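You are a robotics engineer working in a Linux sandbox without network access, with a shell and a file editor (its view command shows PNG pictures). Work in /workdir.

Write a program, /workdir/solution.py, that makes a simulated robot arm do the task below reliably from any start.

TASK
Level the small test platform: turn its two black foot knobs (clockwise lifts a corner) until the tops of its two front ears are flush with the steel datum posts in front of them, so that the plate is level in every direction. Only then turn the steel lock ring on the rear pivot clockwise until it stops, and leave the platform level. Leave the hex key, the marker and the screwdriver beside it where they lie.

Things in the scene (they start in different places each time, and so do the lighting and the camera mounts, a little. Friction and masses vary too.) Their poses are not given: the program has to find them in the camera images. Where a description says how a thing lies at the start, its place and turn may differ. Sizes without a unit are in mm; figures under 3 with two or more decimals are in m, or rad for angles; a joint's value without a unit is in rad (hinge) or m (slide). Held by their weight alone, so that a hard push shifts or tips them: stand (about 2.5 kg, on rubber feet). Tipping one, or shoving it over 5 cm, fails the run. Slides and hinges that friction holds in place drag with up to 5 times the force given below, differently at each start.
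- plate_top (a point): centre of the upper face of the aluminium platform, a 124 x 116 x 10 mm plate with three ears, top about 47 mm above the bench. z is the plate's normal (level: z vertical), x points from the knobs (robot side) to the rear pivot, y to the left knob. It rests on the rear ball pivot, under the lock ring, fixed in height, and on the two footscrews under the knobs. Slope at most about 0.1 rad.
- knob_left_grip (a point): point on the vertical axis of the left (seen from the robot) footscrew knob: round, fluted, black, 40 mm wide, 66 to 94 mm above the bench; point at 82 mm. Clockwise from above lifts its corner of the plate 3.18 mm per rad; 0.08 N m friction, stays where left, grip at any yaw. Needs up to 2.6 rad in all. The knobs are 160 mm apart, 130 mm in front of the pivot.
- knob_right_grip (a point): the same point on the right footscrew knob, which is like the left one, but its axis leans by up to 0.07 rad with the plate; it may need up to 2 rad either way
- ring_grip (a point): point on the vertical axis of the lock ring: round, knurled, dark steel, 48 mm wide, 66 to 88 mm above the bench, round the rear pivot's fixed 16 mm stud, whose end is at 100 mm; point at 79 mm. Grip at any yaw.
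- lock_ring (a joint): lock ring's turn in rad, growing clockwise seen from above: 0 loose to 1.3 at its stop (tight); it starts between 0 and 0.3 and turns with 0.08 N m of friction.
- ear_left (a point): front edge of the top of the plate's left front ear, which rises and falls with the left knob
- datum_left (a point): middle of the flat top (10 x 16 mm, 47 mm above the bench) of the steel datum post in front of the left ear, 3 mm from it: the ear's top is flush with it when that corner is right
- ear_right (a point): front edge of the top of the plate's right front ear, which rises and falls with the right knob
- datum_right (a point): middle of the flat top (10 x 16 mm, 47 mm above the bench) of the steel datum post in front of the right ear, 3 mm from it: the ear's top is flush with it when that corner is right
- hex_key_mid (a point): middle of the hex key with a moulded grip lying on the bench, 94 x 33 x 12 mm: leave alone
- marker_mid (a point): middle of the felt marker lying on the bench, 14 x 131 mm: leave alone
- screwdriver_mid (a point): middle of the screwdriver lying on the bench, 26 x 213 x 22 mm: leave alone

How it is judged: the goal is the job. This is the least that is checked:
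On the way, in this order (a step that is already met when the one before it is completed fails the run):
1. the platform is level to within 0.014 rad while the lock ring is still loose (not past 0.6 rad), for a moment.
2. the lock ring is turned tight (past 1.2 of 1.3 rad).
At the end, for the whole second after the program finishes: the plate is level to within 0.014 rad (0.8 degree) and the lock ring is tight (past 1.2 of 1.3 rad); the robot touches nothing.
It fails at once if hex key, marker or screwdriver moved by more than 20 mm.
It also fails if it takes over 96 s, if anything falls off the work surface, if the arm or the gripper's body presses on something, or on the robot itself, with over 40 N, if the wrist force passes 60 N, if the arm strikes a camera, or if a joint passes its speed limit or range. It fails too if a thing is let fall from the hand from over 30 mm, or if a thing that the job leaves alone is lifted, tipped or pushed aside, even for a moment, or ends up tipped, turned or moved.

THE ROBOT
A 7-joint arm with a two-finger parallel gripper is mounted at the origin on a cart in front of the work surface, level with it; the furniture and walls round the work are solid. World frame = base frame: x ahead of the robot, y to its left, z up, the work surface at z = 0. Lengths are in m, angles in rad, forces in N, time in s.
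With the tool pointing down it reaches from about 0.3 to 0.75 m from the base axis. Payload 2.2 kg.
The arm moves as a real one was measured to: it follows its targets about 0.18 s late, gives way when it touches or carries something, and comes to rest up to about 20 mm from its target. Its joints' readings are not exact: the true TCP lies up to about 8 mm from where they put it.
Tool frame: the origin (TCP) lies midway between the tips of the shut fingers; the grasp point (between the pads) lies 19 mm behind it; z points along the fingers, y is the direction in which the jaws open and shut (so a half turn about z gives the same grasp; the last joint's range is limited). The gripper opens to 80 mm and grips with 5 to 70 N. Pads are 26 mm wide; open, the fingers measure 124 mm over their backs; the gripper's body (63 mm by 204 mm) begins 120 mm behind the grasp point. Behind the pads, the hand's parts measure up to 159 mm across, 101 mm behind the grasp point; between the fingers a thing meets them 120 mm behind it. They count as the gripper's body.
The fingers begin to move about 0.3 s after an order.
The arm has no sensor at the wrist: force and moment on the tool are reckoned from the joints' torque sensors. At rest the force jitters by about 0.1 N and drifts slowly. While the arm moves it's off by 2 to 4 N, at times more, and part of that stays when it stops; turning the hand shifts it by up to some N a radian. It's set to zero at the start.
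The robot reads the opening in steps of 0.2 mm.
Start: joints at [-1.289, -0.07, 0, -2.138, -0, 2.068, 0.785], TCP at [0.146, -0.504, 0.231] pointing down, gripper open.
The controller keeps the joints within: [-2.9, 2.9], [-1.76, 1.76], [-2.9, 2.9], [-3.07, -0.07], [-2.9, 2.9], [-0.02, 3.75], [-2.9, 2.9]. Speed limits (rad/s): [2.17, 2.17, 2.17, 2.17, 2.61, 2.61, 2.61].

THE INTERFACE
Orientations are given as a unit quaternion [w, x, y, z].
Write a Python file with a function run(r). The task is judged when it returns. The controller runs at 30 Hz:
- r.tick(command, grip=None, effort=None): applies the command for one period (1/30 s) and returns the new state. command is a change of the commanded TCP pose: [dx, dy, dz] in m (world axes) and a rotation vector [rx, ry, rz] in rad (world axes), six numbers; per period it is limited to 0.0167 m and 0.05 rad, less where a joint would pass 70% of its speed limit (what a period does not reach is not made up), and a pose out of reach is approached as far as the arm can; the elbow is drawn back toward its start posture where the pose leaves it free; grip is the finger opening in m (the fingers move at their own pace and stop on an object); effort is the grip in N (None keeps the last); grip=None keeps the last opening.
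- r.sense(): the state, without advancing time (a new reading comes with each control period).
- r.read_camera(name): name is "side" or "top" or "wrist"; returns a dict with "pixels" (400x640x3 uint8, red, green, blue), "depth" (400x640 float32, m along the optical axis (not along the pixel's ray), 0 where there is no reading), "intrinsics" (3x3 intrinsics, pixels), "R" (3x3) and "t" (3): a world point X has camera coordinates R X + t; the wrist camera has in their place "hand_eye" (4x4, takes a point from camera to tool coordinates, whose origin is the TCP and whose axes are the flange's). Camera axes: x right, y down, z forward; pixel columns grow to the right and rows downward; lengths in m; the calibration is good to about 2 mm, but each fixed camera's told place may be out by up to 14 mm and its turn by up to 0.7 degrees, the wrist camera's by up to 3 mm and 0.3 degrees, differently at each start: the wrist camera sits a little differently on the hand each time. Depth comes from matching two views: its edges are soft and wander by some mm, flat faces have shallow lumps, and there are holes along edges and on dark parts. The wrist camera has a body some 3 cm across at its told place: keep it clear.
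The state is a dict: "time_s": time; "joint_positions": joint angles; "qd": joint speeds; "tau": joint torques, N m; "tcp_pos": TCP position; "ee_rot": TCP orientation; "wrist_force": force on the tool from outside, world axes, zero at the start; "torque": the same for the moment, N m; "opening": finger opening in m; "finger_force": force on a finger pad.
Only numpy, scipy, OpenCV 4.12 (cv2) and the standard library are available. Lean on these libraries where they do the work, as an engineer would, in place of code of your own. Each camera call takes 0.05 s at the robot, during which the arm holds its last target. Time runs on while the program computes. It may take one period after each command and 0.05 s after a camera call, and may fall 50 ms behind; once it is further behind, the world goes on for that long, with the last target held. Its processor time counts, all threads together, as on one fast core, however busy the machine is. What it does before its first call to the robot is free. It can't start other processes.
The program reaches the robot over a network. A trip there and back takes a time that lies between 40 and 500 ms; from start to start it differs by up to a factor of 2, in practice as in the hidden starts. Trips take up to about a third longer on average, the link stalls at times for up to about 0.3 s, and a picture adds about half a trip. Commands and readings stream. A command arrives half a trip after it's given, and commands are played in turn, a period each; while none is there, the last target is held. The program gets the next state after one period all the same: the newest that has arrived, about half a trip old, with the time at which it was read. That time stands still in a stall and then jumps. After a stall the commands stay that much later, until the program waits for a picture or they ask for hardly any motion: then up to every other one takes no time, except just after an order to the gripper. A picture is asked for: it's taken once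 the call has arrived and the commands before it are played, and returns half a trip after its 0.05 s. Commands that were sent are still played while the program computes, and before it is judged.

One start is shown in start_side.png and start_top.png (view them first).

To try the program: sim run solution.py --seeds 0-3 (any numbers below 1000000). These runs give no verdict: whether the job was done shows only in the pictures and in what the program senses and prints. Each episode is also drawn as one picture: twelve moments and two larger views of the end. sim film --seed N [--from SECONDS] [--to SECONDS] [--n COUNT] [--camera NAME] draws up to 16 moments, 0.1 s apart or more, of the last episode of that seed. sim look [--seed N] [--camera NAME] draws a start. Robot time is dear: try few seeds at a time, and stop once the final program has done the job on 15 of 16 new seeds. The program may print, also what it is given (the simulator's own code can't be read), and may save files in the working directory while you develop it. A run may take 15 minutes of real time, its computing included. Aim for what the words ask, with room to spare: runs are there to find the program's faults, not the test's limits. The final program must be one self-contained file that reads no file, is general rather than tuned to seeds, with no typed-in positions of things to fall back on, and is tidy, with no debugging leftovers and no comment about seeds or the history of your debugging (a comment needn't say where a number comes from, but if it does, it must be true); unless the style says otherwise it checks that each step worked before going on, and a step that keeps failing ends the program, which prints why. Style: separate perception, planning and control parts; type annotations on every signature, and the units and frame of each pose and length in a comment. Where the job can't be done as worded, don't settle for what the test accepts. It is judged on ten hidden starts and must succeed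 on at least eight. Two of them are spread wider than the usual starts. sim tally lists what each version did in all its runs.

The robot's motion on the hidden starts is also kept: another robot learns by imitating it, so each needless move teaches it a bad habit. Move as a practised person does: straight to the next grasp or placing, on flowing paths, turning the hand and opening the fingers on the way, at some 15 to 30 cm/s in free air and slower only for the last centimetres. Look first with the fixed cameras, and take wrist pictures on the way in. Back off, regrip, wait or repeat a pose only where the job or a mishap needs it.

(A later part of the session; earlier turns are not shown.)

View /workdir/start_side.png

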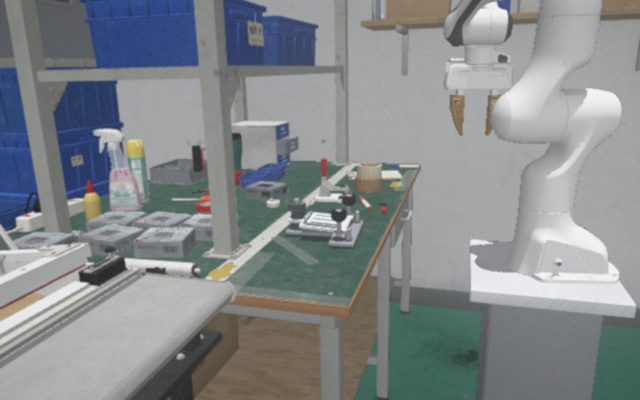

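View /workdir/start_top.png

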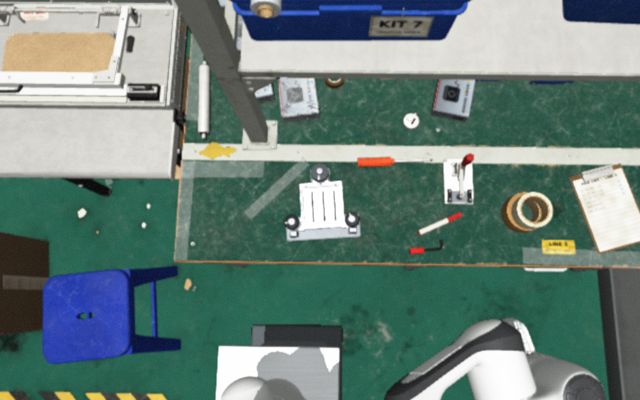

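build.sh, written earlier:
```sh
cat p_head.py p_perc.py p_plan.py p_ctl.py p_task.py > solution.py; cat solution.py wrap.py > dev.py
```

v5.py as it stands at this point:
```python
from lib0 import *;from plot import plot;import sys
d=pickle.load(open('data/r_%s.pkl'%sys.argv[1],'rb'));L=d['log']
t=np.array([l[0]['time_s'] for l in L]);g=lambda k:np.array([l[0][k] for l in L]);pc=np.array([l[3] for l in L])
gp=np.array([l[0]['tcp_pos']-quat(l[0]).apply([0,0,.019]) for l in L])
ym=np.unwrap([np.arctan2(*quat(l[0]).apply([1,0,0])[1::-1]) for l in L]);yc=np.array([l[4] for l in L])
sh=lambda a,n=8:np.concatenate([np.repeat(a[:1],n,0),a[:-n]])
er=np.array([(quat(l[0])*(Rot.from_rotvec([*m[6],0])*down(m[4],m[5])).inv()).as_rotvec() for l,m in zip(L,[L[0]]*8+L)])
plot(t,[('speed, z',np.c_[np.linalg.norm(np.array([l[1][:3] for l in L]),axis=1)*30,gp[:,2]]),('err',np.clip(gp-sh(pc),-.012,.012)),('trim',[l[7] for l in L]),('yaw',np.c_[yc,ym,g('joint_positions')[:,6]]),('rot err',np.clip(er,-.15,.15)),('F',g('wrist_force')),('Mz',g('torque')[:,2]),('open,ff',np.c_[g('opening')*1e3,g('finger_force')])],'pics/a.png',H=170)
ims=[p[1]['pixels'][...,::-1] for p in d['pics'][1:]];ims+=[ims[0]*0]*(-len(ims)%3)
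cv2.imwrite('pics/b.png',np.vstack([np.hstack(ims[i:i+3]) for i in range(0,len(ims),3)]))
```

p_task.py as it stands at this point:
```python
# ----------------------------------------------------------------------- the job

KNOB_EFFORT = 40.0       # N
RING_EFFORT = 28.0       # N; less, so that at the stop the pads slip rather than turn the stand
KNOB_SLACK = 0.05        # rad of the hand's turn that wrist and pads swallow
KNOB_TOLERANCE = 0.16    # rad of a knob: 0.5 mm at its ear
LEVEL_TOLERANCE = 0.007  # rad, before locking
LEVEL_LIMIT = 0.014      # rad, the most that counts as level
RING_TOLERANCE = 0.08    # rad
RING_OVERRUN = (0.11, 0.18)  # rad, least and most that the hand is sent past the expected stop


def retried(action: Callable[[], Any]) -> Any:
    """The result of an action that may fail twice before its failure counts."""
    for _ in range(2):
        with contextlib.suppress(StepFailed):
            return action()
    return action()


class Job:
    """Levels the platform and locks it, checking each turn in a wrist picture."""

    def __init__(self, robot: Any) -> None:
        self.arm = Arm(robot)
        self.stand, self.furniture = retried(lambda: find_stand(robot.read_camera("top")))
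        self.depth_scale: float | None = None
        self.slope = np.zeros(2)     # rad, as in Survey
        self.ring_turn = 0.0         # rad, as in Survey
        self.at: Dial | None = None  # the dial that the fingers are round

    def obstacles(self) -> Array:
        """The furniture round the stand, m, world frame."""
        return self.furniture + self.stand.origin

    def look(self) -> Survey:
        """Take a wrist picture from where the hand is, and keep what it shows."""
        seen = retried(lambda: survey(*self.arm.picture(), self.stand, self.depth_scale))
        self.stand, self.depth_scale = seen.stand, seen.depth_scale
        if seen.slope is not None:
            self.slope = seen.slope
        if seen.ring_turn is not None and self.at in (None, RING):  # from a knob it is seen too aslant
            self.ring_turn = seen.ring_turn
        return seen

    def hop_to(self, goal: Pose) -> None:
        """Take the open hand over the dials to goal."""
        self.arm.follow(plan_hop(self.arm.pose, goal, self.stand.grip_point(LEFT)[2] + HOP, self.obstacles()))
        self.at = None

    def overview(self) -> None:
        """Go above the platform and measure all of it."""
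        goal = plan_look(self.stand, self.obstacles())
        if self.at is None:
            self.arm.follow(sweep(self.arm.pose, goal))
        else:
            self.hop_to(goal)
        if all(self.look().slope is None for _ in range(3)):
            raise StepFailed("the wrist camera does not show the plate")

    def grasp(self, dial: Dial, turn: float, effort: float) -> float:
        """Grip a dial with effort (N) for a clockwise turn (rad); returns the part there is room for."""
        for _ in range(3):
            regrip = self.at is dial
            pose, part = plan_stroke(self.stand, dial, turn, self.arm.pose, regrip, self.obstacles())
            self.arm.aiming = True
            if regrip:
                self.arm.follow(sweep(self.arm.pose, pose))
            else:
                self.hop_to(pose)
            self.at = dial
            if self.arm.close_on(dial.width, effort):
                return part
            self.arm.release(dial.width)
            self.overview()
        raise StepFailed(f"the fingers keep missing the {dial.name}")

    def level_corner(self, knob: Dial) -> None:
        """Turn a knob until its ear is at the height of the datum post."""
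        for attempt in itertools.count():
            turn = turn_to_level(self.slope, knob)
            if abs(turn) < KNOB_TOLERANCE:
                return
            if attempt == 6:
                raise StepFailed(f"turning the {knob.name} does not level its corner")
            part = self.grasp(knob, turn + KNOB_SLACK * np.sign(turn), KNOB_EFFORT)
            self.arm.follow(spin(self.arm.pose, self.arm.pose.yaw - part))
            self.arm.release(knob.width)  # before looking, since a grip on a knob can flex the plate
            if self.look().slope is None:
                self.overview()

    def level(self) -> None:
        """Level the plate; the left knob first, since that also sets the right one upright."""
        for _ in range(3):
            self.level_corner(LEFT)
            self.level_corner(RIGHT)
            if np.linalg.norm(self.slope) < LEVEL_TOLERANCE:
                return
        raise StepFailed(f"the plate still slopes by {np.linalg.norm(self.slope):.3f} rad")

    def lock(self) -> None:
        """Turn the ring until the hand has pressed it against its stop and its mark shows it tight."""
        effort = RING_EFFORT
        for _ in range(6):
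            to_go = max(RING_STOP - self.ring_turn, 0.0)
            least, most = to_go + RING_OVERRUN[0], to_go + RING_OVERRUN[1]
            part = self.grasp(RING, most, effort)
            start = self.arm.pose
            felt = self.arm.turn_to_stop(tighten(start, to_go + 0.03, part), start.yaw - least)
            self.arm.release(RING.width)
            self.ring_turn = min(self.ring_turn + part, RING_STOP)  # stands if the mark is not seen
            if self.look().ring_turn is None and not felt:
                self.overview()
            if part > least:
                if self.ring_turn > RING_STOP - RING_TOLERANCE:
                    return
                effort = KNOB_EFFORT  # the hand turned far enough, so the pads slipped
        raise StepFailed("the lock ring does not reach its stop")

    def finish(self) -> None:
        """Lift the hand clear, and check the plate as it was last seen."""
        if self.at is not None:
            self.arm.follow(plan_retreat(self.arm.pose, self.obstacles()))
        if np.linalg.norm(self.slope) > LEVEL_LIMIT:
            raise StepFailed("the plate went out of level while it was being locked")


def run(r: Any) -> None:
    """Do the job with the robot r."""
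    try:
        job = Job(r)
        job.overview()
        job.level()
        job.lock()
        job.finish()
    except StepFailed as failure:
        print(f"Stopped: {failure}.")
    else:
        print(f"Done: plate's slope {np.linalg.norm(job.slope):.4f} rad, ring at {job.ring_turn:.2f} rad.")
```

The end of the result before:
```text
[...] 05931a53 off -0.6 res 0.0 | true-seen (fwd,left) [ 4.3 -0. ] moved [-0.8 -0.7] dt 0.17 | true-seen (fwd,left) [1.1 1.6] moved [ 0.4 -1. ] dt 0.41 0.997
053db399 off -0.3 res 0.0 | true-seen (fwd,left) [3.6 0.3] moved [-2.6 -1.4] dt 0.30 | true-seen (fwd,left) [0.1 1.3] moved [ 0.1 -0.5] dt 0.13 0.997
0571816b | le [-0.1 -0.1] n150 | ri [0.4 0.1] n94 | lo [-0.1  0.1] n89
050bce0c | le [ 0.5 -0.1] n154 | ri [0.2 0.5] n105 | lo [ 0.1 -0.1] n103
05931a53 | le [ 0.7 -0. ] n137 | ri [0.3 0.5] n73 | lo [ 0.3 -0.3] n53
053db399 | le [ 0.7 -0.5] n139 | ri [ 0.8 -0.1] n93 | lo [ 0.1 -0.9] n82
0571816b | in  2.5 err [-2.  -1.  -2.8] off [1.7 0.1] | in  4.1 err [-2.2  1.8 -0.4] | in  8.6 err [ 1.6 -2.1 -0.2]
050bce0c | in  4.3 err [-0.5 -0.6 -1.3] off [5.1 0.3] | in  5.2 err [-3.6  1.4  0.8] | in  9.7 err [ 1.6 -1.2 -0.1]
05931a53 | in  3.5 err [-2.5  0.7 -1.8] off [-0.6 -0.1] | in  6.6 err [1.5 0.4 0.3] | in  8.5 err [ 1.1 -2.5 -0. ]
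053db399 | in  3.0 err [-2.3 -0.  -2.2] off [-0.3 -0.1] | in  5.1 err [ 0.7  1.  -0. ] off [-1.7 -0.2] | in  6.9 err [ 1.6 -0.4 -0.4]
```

```bash
cd /workdir; sed -i 's/KNOB_SLACK = 0.05 /KNOB_SLACK = 0.03 /' p_task.py; sh build.sh; cp dev.py fault.py; cat >> fault.py <<'E'
RING_EFFORT=5.0
_oc=Arm.close_on;_n=[0]
def _nc(self,w,e):
    ok=_oc(self,w,e);_n[0]+=1;print('  close',ok,round(self.state['opening'],4));return ok and _n[0]!=2
Arm.close_on=_nc
_og=Job.grasp;_m=[0]
def _ng(self,d,t,e):
    if d is RIGHT and not _m[0]: _m[0]=1;t+=1.6
    return _og(self,d,t,e)
Job.grasp=_ng
_of=Job.finish
def _nf(self):
    _of(self);st=self.stand
    self.hop_to(Pose(st.point(0.0,0,.15),st.yaw+np.pi-.1,0.,st.lean))
    self.arm.follow(sweep(self.arm.pose,Pose(st.point(-.03,0,.10),st.yaw+np.pi-.1,0.25,st.lean)));self.arm.hold_until(lambda:False,.5);self.look()
Job.finish=_nf
E
sim run fault.py --seeds 23; python3 - <<'E'
import pickle,cv2,numpy as np
d=pickle.load(open('data/r_050bce0c.pkl','rb'));im=d['pics'][-1][1]['pixels'][...,::-1]
cv2.imwrite('pics/a.png',cv2.resize(im[40:330,80:560],None,fx=3.5,fy=3.5,interpolation=cv2.INTER_CUBIC))
E
```

View /workdir/pics/a.png

```bash
cd /workdir; cat solution.py; awk 'length>112' solution.py | wc -l
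```

```text
seed 23: ran (34.34 s, 0.12 s of it while the program computed)
  peaks (forces smoothed over 0.04 s; joint_speed as a share of its limit): {'wrist_N': 8.46, 'joint_speed': 0.65}
  printed:
      2.89 None ([0.0514, -0.0633], 3.7, 0.51) 0.039 tilt 0.0
      close True 0.0341
      9.49 left knob ([0.0035, 0.0093], -0.09, 0.38) None tilt 0.0
      close True 0.0341
      15.18 None ([0.005, 0.0081], 0.0, 0.41) 0.028 tilt 0.0
      close True 0.0341
      20.09 right knob ([-0.019, -0.0276], -0.08, -1.47) None tilt 0.0
      close True 0.0341
      23.77 right knob ([-0.0028, 0.0004], -0.12, -0.1) None tilt 0.0
      close True 0.0503
      felt False 0.18
      29.79 lock ring ([-0.0019, 0.0005], -0.09, -0.06) 1.32 tilt 0.0
      32.95 None ([-0.0026, 0.0003], -0.11, -0.1) None tilt 0.24999999999999997
    Done: plate's slope 0.0026 rad, ring at 1.32 rad.
    tag 050bce0c
seed 23 drawn, picture: /workdir/pics/film_49_23.png
1 run
```

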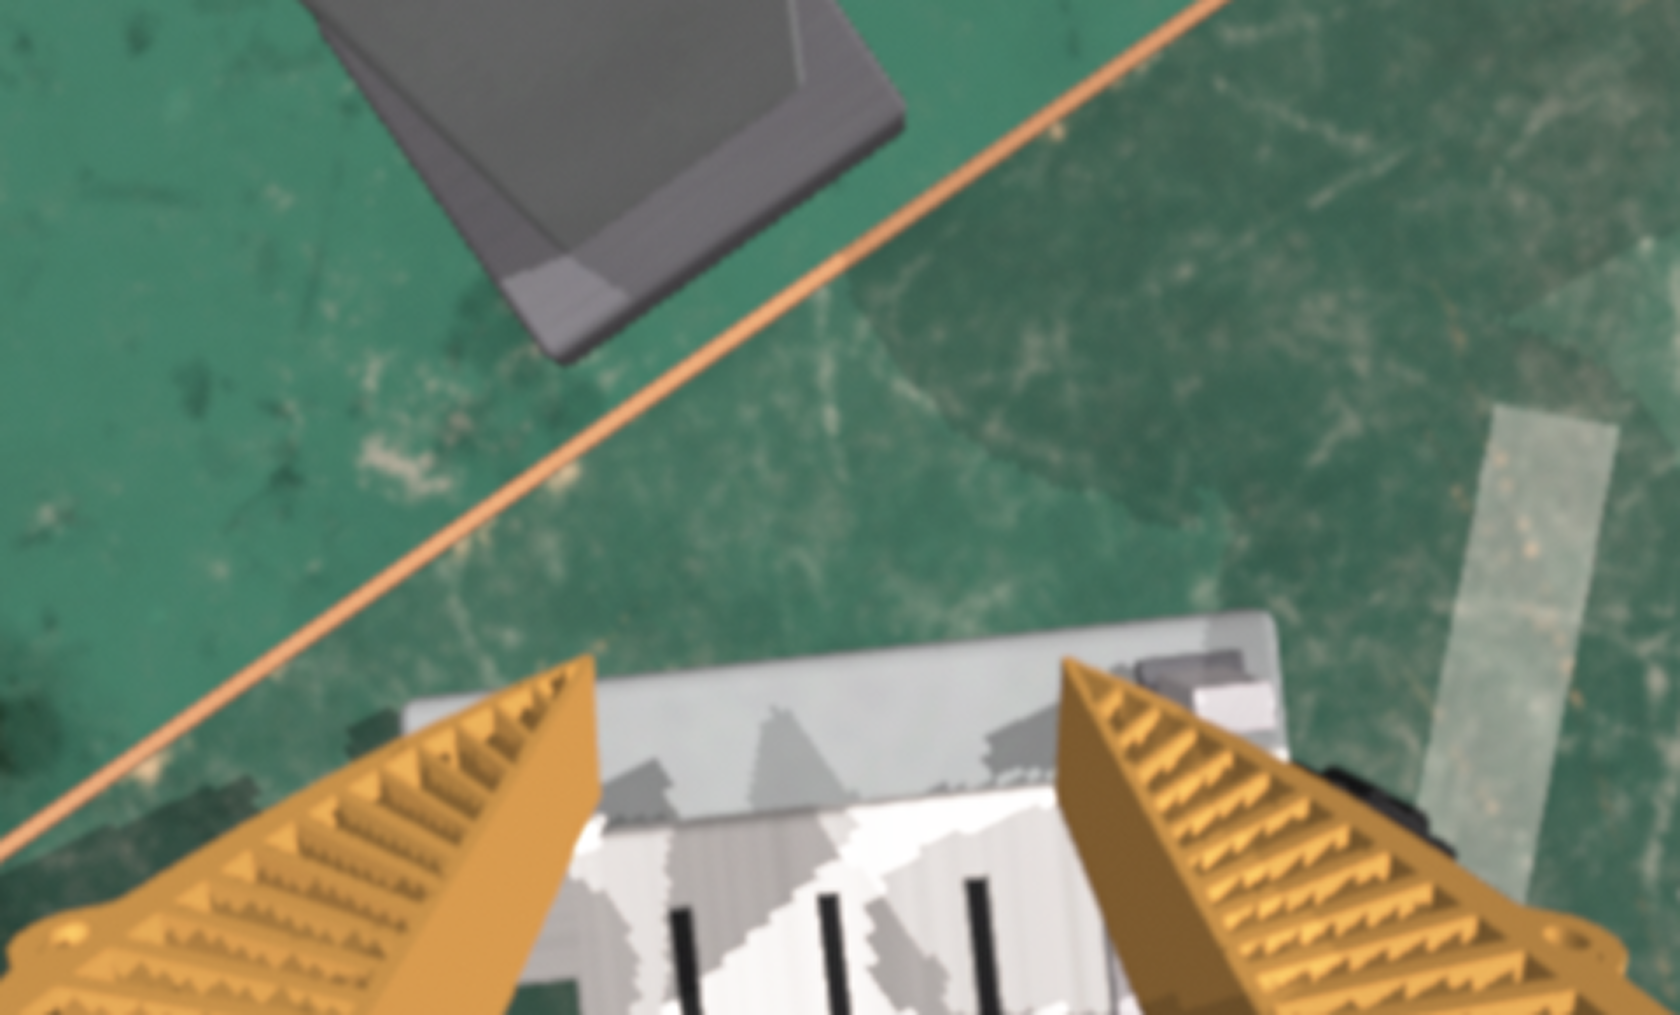

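```text
"""Level the test platform with its two foot knobs, then tighten its lock ring.

Lengths are in m, angles in rad, times in s, forces in N.  Frames:
  world  the robot's base frame as the joint readings give it, z up;
  bench  the world frame, raised a little so that z = 0 is the bench top as a picture shows it;
  stand  origin on the bench midway between the knobs, x to the pivot, y to the left knob;
  tool   origin at the TCP, z along the fingers, y along the jaws' travel.
A yaw grows anticlockwise seen from above; a turn of a knob or the ring grows clockwise.
"""
from __future__ import annotations

import contextlib
import itertools
from collections import deque
from dataclasses import dataclass, replace
from typing import Any, Callable

import cv2
import numpy as np
from scipy.spatial.transform import Rotation

Array = np.ndarray
Reading = dict[str, Any]  # a state or a picture, as the robot hands it over


class StepFailed(Exception):
    """A step did not work; the message says why."""


# ------------------------------------------------------------------ the platform


@dataclass(frozen=True)
class Dial:
    """A round part that is gripped from above and turned about its upright axis."""
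    name: str
    xy: tuple[float, float]  # its axis, m, stand frame
    width: float             # m
    grip_z: float            # height of the grasp point, m above the bench
    top_z: float             # height of its upper face, m above the bench
    cap_z: float             # height of the bright disc on its axis, m above the bench


LEFT = Dial("left knob", (0.0, 0.08), 0.040, 0.084, 0.094, 0.095)
RIGHT = Dial("right knob", (0.0, -0.08), 0.040, 0.084, 0.094, 0.095)
RING = Dial("lock ring", (0.13, 0.0), 0.048, 0.082, 0.088, 0.100)
DIALS = (LEFT, RIGHT, RING)

CAP_RADIUS = 0.008                             # m
PLATE_FLAT = ((-0.004, -0.050), (0.086, 0.042))  # bare part of the plate: corners, m, stand frame
PLATE_Z = 0.047                                # level plate and datum posts, m above the bench
LIFT_PER_RAD = 0.00318                         # m that a corner rises per rad of its knob
RING_STOP = 1.3                                # rad


@dataclass(frozen=True)
class Stand:
    """Where the platform stands."""
    origin: Array  # between the knobs on the bench top, m, world frame
    yaw: float     # heading of the stand's x axis, rad, world frame
    lean: Array    # rotation vector (x, y), rad: how the joint readings show a hand that is upright

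    def point(self, x: float, y: float, z: float) -> Array:
        """A point (m) of the stand frame in the world frame."""
        return self.origin + Rotation.from_euler("z", self.yaw).apply([x, y, z])

    def grip_point(self, dial: Dial) -> Array:
        """Grasp point of a dial, m, world frame."""
        return self.point(*dial.xy, dial.grip_z)


# -------------------------------------------------------------------- perception


@dataclass(frozen=True)
class Survey:
    """What one wrist picture tells; None where the thing was hidden."""
    stand: Stand
    slope: Array | None       # the plate's rise along stand x and y, rad
    ring_turn: float | None   # rad from loose
    depth_scale: float        # true distance per unit of the wrist camera's depth


def turn_to_level(slope: Array, knob: Dial) -> float:
    """Clockwise turn, rad, that brings a knob's ear to the height of the pivot and the datums."""
    return float(slope @ np.subtract(RING.xy, knob.xy)) / LIFT_PER_RAD


def fit_plane(points: Array, bands: tuple[float, ...]) -> Array:
    """(a, b, c) of z = a x + b y + c through points (m), refitted inside ever narrower bands (m)."""
    design = np.c_[points[:, :2], np.ones(len(points))]
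    plane = np.array([0.0, 0.0, np.median(points[:, 2])])
    for band in bands:
        near = np.abs(design @ plane - points[:, 2]) < band
        plane = np.linalg.lstsq(design[near], points[near, 2], rcond=None)[0]
    return plane


def bare_bench(colours: Array) -> Array:
    """Mask of the half of the colours most like the bench's own, which leaves out pale tape and paint."""
    tints = colours / (colours.sum(axis=1, keepdims=True) + 1.0)
    vividness = tints.std(axis=1)
    distance = np.linalg.norm(tints - np.median(tints[vividness >= np.median(vividness)], axis=0), axis=1)
    return distance <= np.median(distance)


def rigid_fit(model: Array, seen: Array) -> tuple[Array, float, float]:
    """Origin (m), yaw (rad) and worst misfit (m) of planar model points laid on seen ones."""
    a, b = model @ [1, 1j], seen @ [1, 1j]
    yaw = float(np.angle(np.vdot(a - a.mean(), b - b.mean())))
    offsets = b - a * np.exp(1j * yaw)
    origin = offsets.mean()
    return np.array([origin.real, origin.imag]), yaw, float(np.abs(offsets - origin).max())


class View:
    """One picture, with its depth turned into points in the bench frame.

    Whatever slope the bench seems to have is an error of the camera's pose, and is taken out."""

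    def __init__(self, picture: Reading, rotation: Array, position: Array, hinge: Array,
                 radius: float, stride: int, depth_scale: float = 1.0) -> None:
        """rotation and position (m) are the camera's in the world frame.  The bench is fitted within
        radius (m) of hinge (m, world frame), about which it is levelled; every stride-th pixel is used."""
        self.intrinsics = picture["intrinsics"]
        self.grey = cv2.cvtColor(picture["pixels"], cv2.COLOR_RGB2GRAY)
        depth = cv2.medianBlur(picture["depth"], 5)[::stride, ::stride] * depth_scale
        rows, cols = np.mgrid[:self.grey.shape[0]:stride, :self.grey.shape[1]:stride]
        rays = np.dstack([cols, rows, np.ones_like(cols)]) @ (rotation @ np.linalg.inv(self.intrinsics)).T
        world = rays * depth[..., None] + position
        self.valid = depth > 0

        near = np.hypot(world[..., 0] - hinge[0], world[..., 1] - hinge[1]) < radius
        low = self.valid & near & (np.abs(world[..., 2]) < 0.04)
        if low.sum() < 1500:
            raise StepFailed("the bench is not in view")
        bare = world[low][::3][bare_bench(picture["pixels"][::stride, ::stride][low][::3])]
        noise = 0.002 * position[2]  # m; grows with the distance
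        a, b, c = fit_plane(bare, (0.01 + 2 * noise, 6 * noise, 3 * noise, 2 * noise, 1.5 * noise))
        self.lean = np.array([b, -a])                   # rad, as in Stand
        self.bench_z = a * hinge[0] + b * hinge[1] + c  # m, world frame
        level = Rotation.from_rotvec([b, -a, 0.0]).as_matrix()
        shift = hinge - hinge @ level - [0.0, 0.0, self.bench_z]
        self.points = world @ level + shift             # m, bench frame
        self.position = position @ level + shift        # of the camera, m, bench frame
        self.rotation = level.T @ rotation              # camera axes to bench axes

    def stand_at(self, xy: Array, yaw: float) -> Stand:
        """The stand on this bench with its origin at xy (m) and its heading yaw (rad), world frame."""
        return Stand(np.array([*xy, self.bench_z]), yaw, self.lean)

    def between(self, low: float, high: float) -> Array:
        """Mask of the points between two heights, m above the bench."""
        return self.valid & (self.points[..., 2] > low) & (self.points[..., 2] < high)

    def brightness(self, xy: Array, z: float) -> Array:
        """Log grey level at a grid of points xy at height z (m, bench frame); NaN off the picture."""
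        spots = np.dstack([xy, np.full(xy.shape[:2], z)])
        pixels = (spots - self.position) @ self.rotation @ self.intrinsics.T
        pixels = (pixels[..., :2] / pixels[..., 2:]).astype(np.float32)
        grey = cv2.remap(self.grey.astype(np.float32), pixels, None, cv2.INTER_LINEAR, borderValue=np.nan)
        return np.log(grey + 8.0)


def find_stand(top: Reading) -> tuple[Stand, Array]:
    """From the top camera: the stand, roughly, and the tall things round it.

    The latter are points, m, in world axes from the stand's origin."""
    reach_centre, reach_radius = np.array([0.55, 0.0, 0.0]), 0.5  # m, world frame: the bench within reach
    view = View(top, top["R"].T, -top["R"].T @ top["t"], reach_centre, reach_radius, stride=1)
    in_reach = np.linalg.norm(view.points[..., :2] - reach_centre[:2], axis=-1) < reach_radius
    tops = view.between(0.070, 0.115) & in_reach
    count, labels, stats, _ = cv2.connectedComponentsWithStats(
        cv2.morphologyEx(tops.astype(np.uint8), cv2.MORPH_CLOSE, np.ones((3, 3), np.uint8)))
    blobs = [view.points[tops & (labels == i)][:, :2].mean(axis=0) for i in range(1, count)
             if 30 < stats[i, cv2.CC_STAT_AREA] < 600]
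    plate = view.points[view.between(0.030, 0.062) & in_reach][:, :2]

    # The three dials form an almost regular triangle: the plate's corners tell which is the ring.
    model = np.array([dial.xy for dial in DIALS])
    best_cover, best = 0, None
    for triple in itertools.permutations(blobs, 3):
        if not all(0.12 < np.hypot(*(p - q)) < 0.19 for p, q in itertools.combinations(triple, 2)):
            continue
        xy, yaw, misfit = rigid_fit(model, np.array(triple))
        cover = int(on_plate(to_stand(plate, xy, yaw)).sum())
        if misfit < 0.015 and abs(yaw) < np.pi / 2 and cover > best_cover:
            best_cover, best = cover, (xy, yaw)
    if best_cover < 400:
        raise StepFailed("the top camera does not show the platform")

    tall = view.points[view.between(0.12, 0.65)] - [*best[0], 0.0]
    tall = tall[np.hypot(tall[:, 0], tall[:, 1]) < 0.33]
    hidden_side = tall + [0.03, 0.0, 0.0]  # what the camera sees is the near face of something solid
    cell = np.array([0.004, 0.008, 0.02])  # m
    cells, counts = np.unique(np.round(np.r_[tall, hidden_side] / cell).astype(np.int16), axis=0,
                              return_counts=True)
    return view.stand_at(*best), cells[counts > 1] * cell


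def to_stand(xy: Array, origin: Array, yaw: float) -> Array:
    """Planar points (m) from the bench frame into the frame of a stand at origin (m), yaw (rad)."""
    return (xy - origin) @ np.array([[np.cos(yaw), -np.sin(yaw)], [np.sin(yaw), np.cos(yaw)]])


def on_plate(xy: Array) -> Array:
    """Mask of the planar points (m, stand frame) that lie over the bare part of the plate."""
    return np.all((xy > PLATE_FLAT[0]) & (xy < PLATE_FLAT[1]), axis=-1)


def find_cap(view: View, dial: Dial, guess: Array, search: float) -> tuple[Array, float] | None:
    """Centre (x, y) and height of a dial's bright cap, m, bench frame, within search (m) of guess."""
    tops = view.points[view.between(dial.top_z - 0.005, dial.cap_z + 0.004)]
    tops = tops[np.linalg.norm(tops[:, :2] - guess, axis=1) < dial.width / 2 + search]
    if len(tops) < 100:
        return None
    middle = tops[:, :2].mean(axis=0)
    step, reach, rim = 0.0004, 52, 25  # m per cell; half sizes of patch and template in cells
    offsets = np.dstack(np.mgrid[-reach:reach + 1, -reach:reach + 1]) * step

    # Edge directions are matched, not brightness, so that a shadow across the cap does no harm.
    patch = view.brightness(middle + offsets, dial.cap_z)
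    edges = np.nan_to_num(np.dstack(np.gradient(patch, step)))
    edges /= np.linalg.norm(edges, axis=-1, keepdims=True) + 200.0
    inward = -offsets[reach - rim:reach + rim + 1, reach - rim:reach + rim + 1]
    distance = np.linalg.norm(inward, axis=-1, keepdims=True) + 1e-9
    outline = np.exp(-((distance - CAP_RADIUS) / 0.0008) ** 2)
    template = inward / distance * outline / outline.sum()
    scores = cv2.matchTemplate(edges.astype(np.float32), template.astype(np.float32), cv2.TM_CCORR)
    _, score, _, (col, row) = cv2.minMaxLoc(scores)
    centre = middle + offsets[row + rim, col + rim]
    cap = tops[np.linalg.norm(tops[:, :2] - centre, axis=1) < 0.6 * CAP_RADIUS, 2]
    cut_off = np.isnan(patch[row:row + 2 * rim + 1, col:col + 2 * rim + 1]).any()
    if score < 0.28 or cut_off or len(cap) < 10 or np.linalg.norm(centre - guess) > search:
        return None
    return centre, float(np.median(cap))


def plate_slope(view: View, origin: Array, yaw: float) -> Array | None:
    """The plate's rise along stand x and y, rad, for a stand at origin (m), yaw (rad), bench frame."""
    band = view.between(PLATE_Z - 0.022, PLATE_Z + 0.018).astype(np.uint8)
    points = view.points[cv2.erode(band, np.ones((7, 7), np.uint8)) > 0]  # clear of soft edges
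    points[:, :2] = to_stand(points[:, :2], origin, yaw)
    points = points[on_plate(points[:, :2])]
    if len(points) < 400 or np.linalg.eigvalsh(np.cov(points[:, :2].T))[0] < 0.014 ** 2:
        return None
    return fit_plane(points, (0.02, 0.003, 0.0015, 0.001))[:2]


def ring_turn(view: View, centre: Array, yaw: float) -> float | None:
    """The ring's turn (rad) from its white mark, which points at the knobs when it is loose.

    centre (m) and the stand's yaw (rad) are in the bench frame."""
    turns = np.arange(-0.5, RING_STOP + 0.5, 0.01)
    radii = np.linspace(0.014, 0.021, 8)
    heading = yaw + np.pi - turns
    spokes = np.c_[np.cos(heading), np.sin(heading)][:, None] * radii[:, None]
    profile = np.median(view.brightness(centre + spokes, RING.top_z), axis=1)
    profile = np.convolve(profile, np.ones(11) / 11, "same")
    side = 22  # samples from the mark's middle to the dark steel beside it
    ridge = np.nan_to_num(profile[side:-side] - np.maximum(profile[:-2 * side], profile[2 * side:]))
    if ridge.max() < 0.15:
        return None
    peak = int(ridge.argmax())
    around = slice(max(peak - 12, 0), peak + 13)
    return float(np.average(turns[side:-side][around], weights=np.maximum(ridge[around] - ridge.max() / 3, 0)))


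def tool_rotation(state: Reading) -> Rotation:
    """The measured orientation of the tool in the world frame."""
    return Rotation.from_quat(np.roll(state["ee_rot"], -1))


def survey(picture: Reading, state: Reading, prior: Stand, depth_scale: float | None) -> Survey:
    """Measure stand, plate and ring in a wrist picture taken at rest.

    Without a depth_scale the prior counts as rough, and the knobs' known height gives the scale."""
    tool, hand_eye = tool_rotation(state).as_matrix(), picture["hand_eye"]
    view = View(picture, tool @ hand_eye[:3, :3], state["tcp_pos"] + tool @ hand_eye[:3, 3],
                state["tcp_pos"], radius=0.28, stride=2, depth_scale=depth_scale or 1.0)
    guesses = {dial: prior.grip_point(dial)[:2] for dial in DIALS}
    search = 0.015 if depth_scale else 0.04
    caps = {dial: cap for dial in DIALS if (cap := find_cap(view, dial, guesses[dial], search))}

    def place() -> tuple[Array, float]:
        """The stand's origin (m) and yaw (rad), bench frame, from the caps."""
        if len(caps) < 2:
            moved = sum(centre - guesses[dial] for dial, (centre, _) in caps.items())
            return prior.origin[:2] + moved, prior.yaw
        xy, heading, misfit = rigid_fit(np.array([dial.xy for dial in caps]),
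                                        np.array([centre for centre, _ in caps.values()]))
< truncated lines 292-470 >
...as the obstacles (m, world frame) allow."""
    poses = [replace(start, point=start.point + start.rotation().apply([0.0, 0.0, -back]))
             for back in np.linspace(0.0, HOP, 7)]
    room = clearances(obstacles, poses)
    free = np.logical_and.accumulate(room >= min(room[0] - 0.003, MIN_CLEARANCE))
    return sweep(start, poses[free.sum() - 1])


def plan_look(stand: Stand, obstacles: Array) -> Pose:
    """A pose on the way in to the left knob, clear of obstacles (m, world frame), that shows it all."""
    above = stand.point(0.0, 0.005, 0.18)
    poses = [Pose(above - [back, 0.0, 0.0], stand.yaw + np.pi / 2, 0.0, np.zeros(2))
             for back in (0.0, 0.015, 0.03, 0.045, 0.06)]
    return poses[int(clearances(obstacles, poses).argmax())]


def plan_stroke(stand: Stand, dial: Dial, turn: float, hand: Pose, regrip: bool,
                obstacles: Array) -> tuple[Pose, float]:
    """The grasp for a clockwise turn (rad) of a dial, and the part of that turn (rad) it has room for.

    Grasps are weighed in seconds: for turning the hand there, regrips, tilt, coming near the
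    obstacles (m, world frame), and ending with the plate out of the camera's sight.  In a regrip
    the hand stays at the dial, so the way back to the new yaw must be free as well."""
    point = stand.grip_point(dial)
    straight = np.arctan2(point[1], point[0]) + np.pi / 4  # the yaw with the last joint at zero
    step = 0.08                                            # rad
    yaws = straight + np.arange(-WRIST_RANGE, WRIST_RANGE + step / 2, step)
    to_plate = np.mean(PLATE_FLAT, axis=0) - dial.xy
    plate_heading = stand.yaw + np.arctan2(to_plate[1], to_plate[0])
    free_time = 0.0 if regrip else 0.8                     # s of turning that the way there hides

    best_cost, best = np.inf, None
    for tilt in (hand.tilt,) if regrip else (0.0, -0.08, 0.08, -0.16, 0.16, -0.24, 0.24):
        tilt_cost = 6 * abs(tilt) + 20 * max(abs(tilt) - 0.16, 0.0)
        if free_time + tilt_cost > best_cost:
            break
        room = clearances(obstacles, [Pose(point, yaw, tilt, stand.lean) for yaw in yaws])
        for strokes, start in itertools.product(range(1, 5), yaws):
            end = start - turn / strokes
            if not yaws[0] <= end <= yaws[-1]:
                continue
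            used = (start, end, hand.yaw) if regrip else (start, end)
            least = room[(yaws > min(used) - 0.9 * step) & (yaws < max(used) + 0.9 * step)].min()
            off_plate = abs((end - plate_heading + np.pi) % (2 * np.pi) - np.pi)
            cost = (max(abs(start - hand.yaw) / SPIN_RATE, free_time) + 4 * (strokes - 1) + tilt_cost
                    + 150 * (GOOD_CLEARANCE - least) + 0.3 * off_plate + 3 * min(max(off_plate - 1, 0), 1))
            if least >= (MIN_CLEARANCE / 2 if regrip else MIN_CLEARANCE) and cost < best_cost:
                best_cost, best = cost, (Pose(point, start, tilt, stand.lean), turn / strokes)
        if best and room.min() >= GOOD_CLEARANCE:
            break
    if best is None:
        raise StepFailed(f"there is no room to turn the {dial.name}")
    return best


# ----------------------------------------------------------------------- control

OPEN = 0.08         # m between the pads
STOP_TORQUE = 0.35  # N m on top of the friction that tells of a hard stop


class Arm:
    """Streams poses to the robot, with a trim on their position.

    On the way to a grasp the trim takes out the error with which the arm follows.  In a grasp it
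    moves the target to where the gripped part holds the hand, so that the stand is not shoved."""

    def __init__(self, robot: Any) -> None:
        self.robot = robot
        self.state: Reading = robot.sense()
        heading = tool_rotation(self.state).apply([1.0, 0.0, 0.0])
        self.pose = Pose(self.grasp_point(), float(np.arctan2(heading[1], heading[0])), 0.0, np.zeros(2))
        self.sent_tcp: Array = self.state["tcp_pos"].copy()    # the robot's target, m, world frame
        self.sent_rotation = tool_rotation(self.state)
        self.trim = np.zeros(3)                                # added to the wanted point, m, world frame
        self.trail = deque([self.pose.point] * 16, maxlen=16)  # the last wanted points, m, world frame
        self.aiming = False                                    # on the way to a grasp
        self.gripping = False

    def grasp_point(self) -> Array:
        """The measured grasp point, m, world frame."""
        return self.state["tcp_pos"] - tool_rotation(self.state).apply([0.0, 0.0, GRASP_DEPTH])

    def path_error(self) -> Array:
        """From the hand to the nearest point of the path it should be on by now, m, world frame."""
        trail = np.array(self.trail)[:-4]
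        gaps = np.linspace(trail[:-1], trail[1:], 6).reshape(-1, 3) - self.grasp_point()
        return gaps[np.linalg.norm(gaps, axis=1).argmin()]

    def step(self, pose: Pose, grip: float | None = None, effort: float | None = None) -> None:
        """Command a pose for one period; grip is an opening in m, effort is in N."""
        if self.aiming:
            # The error while crossing is mostly lag, which passes, so the trim leaks meanwhile.
            crossing = np.linalg.norm((pose.point - self.trail[-13])[:2]) > 0.004
            rate = 1.6 * self.path_error() - (2.5 * self.trim if crossing else 0.0)
        else:
            rate = -4.0 * (self.path_error() + self.trim) if self.gripping else 0.0
        self.trim = np.clip(self.trim + rate * PERIOD, -0.025, 0.025)
        shift = pose.tcp() + self.trim - self.sent_tcp
        shift *= min(1.0, 0.016 / (np.linalg.norm(shift) + 1e-12))
        twist = (pose.rotation() * self.sent_rotation.inv()).as_rotvec()
        twist *= min(1.0, 0.049 / (np.linalg.norm(twist) + 1e-12))
        self.state = self.robot.tick(np.r_[shift, twist], grip=grip, effort=effort)
        self.sent_tcp = self.sent_tcp + shift
        self.sent_rotation = Rotation.from_rotvec(twist) * self.sent_rotation
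        self.pose = pose
        self.trail.append(pose.point)

    def follow(self, move: Move, until: Callable[[], bool] = lambda: False) -> bool:
        """Play a move to its end, or until() comes true; returns whether it did."""
        for t in np.arange(PERIOD, move.duration + PERIOD, PERIOD):
            self.step(move.pose_at(t))
            if until():
                return True
        return False

    def hold_until(self, done: Callable[[], bool], timeout: float) -> bool:
        """Hold the pose until done() or for timeout (s); returns whether it came true."""
        pose = self.pose
        return done() or self.follow(Move(timeout, lambda t: pose), done)

    def turn_to_stop(self, move: Move, watch_from: float) -> bool:
        """Play a clockwise turn until it meets a stop, felt for from the yaw watch_from (rad) on."""
        torques: deque[float] = deque(maxlen=20)  # N m about world z

        def resisted() -> bool:
            torques.append(self.state["torque"][2])
            if self.pose.yaw > watch_from or len(torques) < 8:
                return False
            smooth = np.convolve(torques, np.ones(4) / 4, "valid")
            return bool(smooth[-1] - smooth.min() > STOP_TORQUE)

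        return self.follow(move, resisted)

    def picture(self) -> tuple[Reading, Reading]:
        """A wrist picture, taken as the arm comes to rest, and the state that goes with it."""
        self.hold_until(lambda: np.abs(self.state["qd"][[1, 3, 5, 6]]).max() < 0.12, 1.0)
        picture = self.robot.read_camera("wrist")
        self.state = self.robot.sense()
        return picture, self.state

    def close_on(self, width: float, effort: float) -> bool:
        """Grip with effort (N); returns whether the fingers stopped on a thing of that width (m)."""
        self.hold_until(lambda: np.linalg.norm(self.path_error()) < 0.007, 1.5)
        self.step(self.pose, grip=0.0, effort=effort)
        self.hold_until(lambda: self.state["opening"] < width + 0.016, 2.0)
        self.aiming = False
        closed = self.hold_until(lambda: self.state["finger_force"] > 0.6 * effort, 1.5)
        self.gripping = closed and -0.011 < self.state["opening"] - width < 0.004  # the pads are soft
        return self.gripping

    def release(self, width: float) -> None:
        """Open the fingers and wait until they are off a thing of that width (m)."""
        self.step(self.pose, grip=OPEN)
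        self.hold_until(lambda: self.state["finger_force"] < 5.0, 2.0)
        self.gripping = False
        if not self.hold_until(lambda: self.state["opening"] > width + 0.003, 2.0):
            raise StepFailed("the fingers do not open")


# ----------------------------------------------------------------------- the job

KNOB_EFFORT = 40.0       # N
RING_EFFORT = 28.0       # N; less, so that at the stop the pads slip rather than turn the stand
KNOB_SLACK = 0.03        # rad of the hand's turn that wrist and pads swallow
KNOB_TOLERANCE = 0.16    # rad of a knob: 0.5 mm at its ear
LEVEL_TOLERANCE = 0.007  # rad, before locking
LEVEL_LIMIT = 0.014      # rad, the most that counts as level
RING_TOLERANCE = 0.08    # rad
RING_OVERRUN = (0.11, 0.18)  # rad, least and most that the hand is sent past the expected stop


def retried(action: Callable[[], Any]) -> Any:
    """The result of an action that may fail twice before its failure counts."""
    for _ in range(2):
        with contextlib.suppress(StepFailed):
            return action()
    return action()


class Job:
    """Levels the platform and locks it, checking each turn in a wrist picture."""

    def __init__(self, robot: Any) -> None:
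        self.arm = Arm(robot)
        self.stand, self.furniture = retried(lambda: find_stand(robot.read_camera("top")))
        self.depth_scale: float | None = None
        self.slope = np.zeros(2)     # rad, as in Survey
        self.ring_turn = 0.0         # rad, as in Survey
        self.at: Dial | None = None  # the dial that the fingers are round

    def obstacles(self) -> Array:
        """The furniture round the stand, m, world frame."""
        return self.furniture + self.stand.origin

    def look(self) -> Survey:
        """Take a wrist picture from where the hand is, and keep what it shows."""
        seen = retried(lambda: survey(*self.arm.picture(), self.stand, self.depth_scale))
        self.stand, self.depth_scale = seen.stand, seen.depth_scale
        if seen.slope is not None:
            self.slope = seen.slope
        if seen.ring_turn is not None and self.at in (None, RING):  # from a knob it is seen too aslant
            self.ring_turn = seen.ring_turn
        return seen

    def hop_to(self, goal: Pose) -> None:
        """Take the open hand over the dials to goal."""
        self.arm.follow(plan_hop(self.arm.pose, goal, self.stand.grip_point(LEFT)[2] + HOP, self.obstacles()))
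        self.at = None

    def overview(self) -> None:
        """Go above the platform and measure all of it."""
        goal = plan_look(self.stand, self.obstacles())
        if self.at is None:
            self.arm.follow(sweep(self.arm.pose, goal))
        else:
            self.hop_to(goal)
        if all(self.look().slope is None for _ in range(3)):
            raise StepFailed("the wrist camera does not show the plate")

    def grasp(self, dial: Dial, turn: float, effort: float) -> float:
        """Grip a dial with effort (N) for a clockwise turn (rad); returns the part there is room for."""
        for _ in range(3):
            regrip = self.at is dial
            pose, part = plan_stroke(self.stand, dial, turn, self.arm.pose, regrip, self.obstacles())
            self.arm.aiming = True
            if regrip:
                self.arm.follow(sweep(self.arm.pose, pose))
            else:
                self.hop_to(pose)
            self.at = dial
            if self.arm.close_on(dial.width, effort):
                return part
            self.arm.release(dial.width)
            self.overview()
        raise StepFailed(f"the fingers keep missing the {dial.name}")

    def level_corner(self, knob: Dial) -> None:
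        """Turn a knob until its ear is at the height of the datum post."""
        for attempt in itertools.count():
            turn = turn_to_level(self.slope, knob)
            if abs(turn) < KNOB_TOLERANCE:
                return
            if attempt == 6:
                raise StepFailed(f"turning the {knob.name} does not level its corner")
            part = self.grasp(knob, turn + KNOB_SLACK * np.sign(turn), KNOB_EFFORT)
            self.arm.follow(spin(self.arm.pose, self.arm.pose.yaw - part))
            self.arm.release(knob.width)  # before looking, since a grip on a knob can flex the plate
            if self.look().slope is None:
                self.overview()

    def level(self) -> None:
        """Level the plate; the left knob first, since that also sets the right one upright."""
        for _ in range(3):
            self.level_corner(LEFT)
            self.level_corner(RIGHT)
            if np.linalg.norm(self.slope) < LEVEL_TOLERANCE:
                return
        raise StepFailed(f"the plate still slopes by {np.linalg.norm(self.slope):.3f} rad")

    def lock(self) -> None:
        """Turn the ring until the hand has pressed it against its stop and its mark shows it tight."""
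        effort = RING_EFFORT
        for _ in range(6):
            to_go = max(RING_STOP - self.ring_turn, 0.0)
            least, most = to_go + RING_OVERRUN[0], to_go + RING_OVERRUN[1]
            part = self.grasp(RING, most, effort)
            start = self.arm.pose
            felt = self.arm.turn_to_stop(tighten(start, to_go + 0.03, part), start.yaw - least)
            self.arm.release(RING.width)
            self.ring_turn = min(self.ring_turn + part, RING_STOP)  # stands if the mark is not seen
            if self.look().ring_turn is None and not felt:
                self.overview()
            if part > least:
                if self.ring_turn > RING_STOP - RING_TOLERANCE:
                    return
                effort = KNOB_EFFORT  # the hand turned far enough, so the pads slipped
        raise StepFailed("the lock ring does not reach its stop")

    def finish(self) -> None:
        """Lift the hand clear, and check the plate as it was last seen."""
        if self.at is not None:
            self.arm.follow(plan_retreat(self.arm.pose, self.obstacles()))
        if np.linalg.norm(self.slope) > LEVEL_LIMIT:
            raise StepFailed("the plate went out of level while it was being locked")


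def run(r: Any) -> None:
    """Do the job with the robot r."""
    try:
        job = Job(r)
        job.overview()
        job.level()
        job.lock()
        job.finish()
    except StepFailed as failure:
        print(f"Stopped: {failure}.")
    else:
        print(f"Done: plate's slope {np.linalg.norm(job.slope):.4f} rad, ring at {job.ring_turn:.2f} rad.")
1
```

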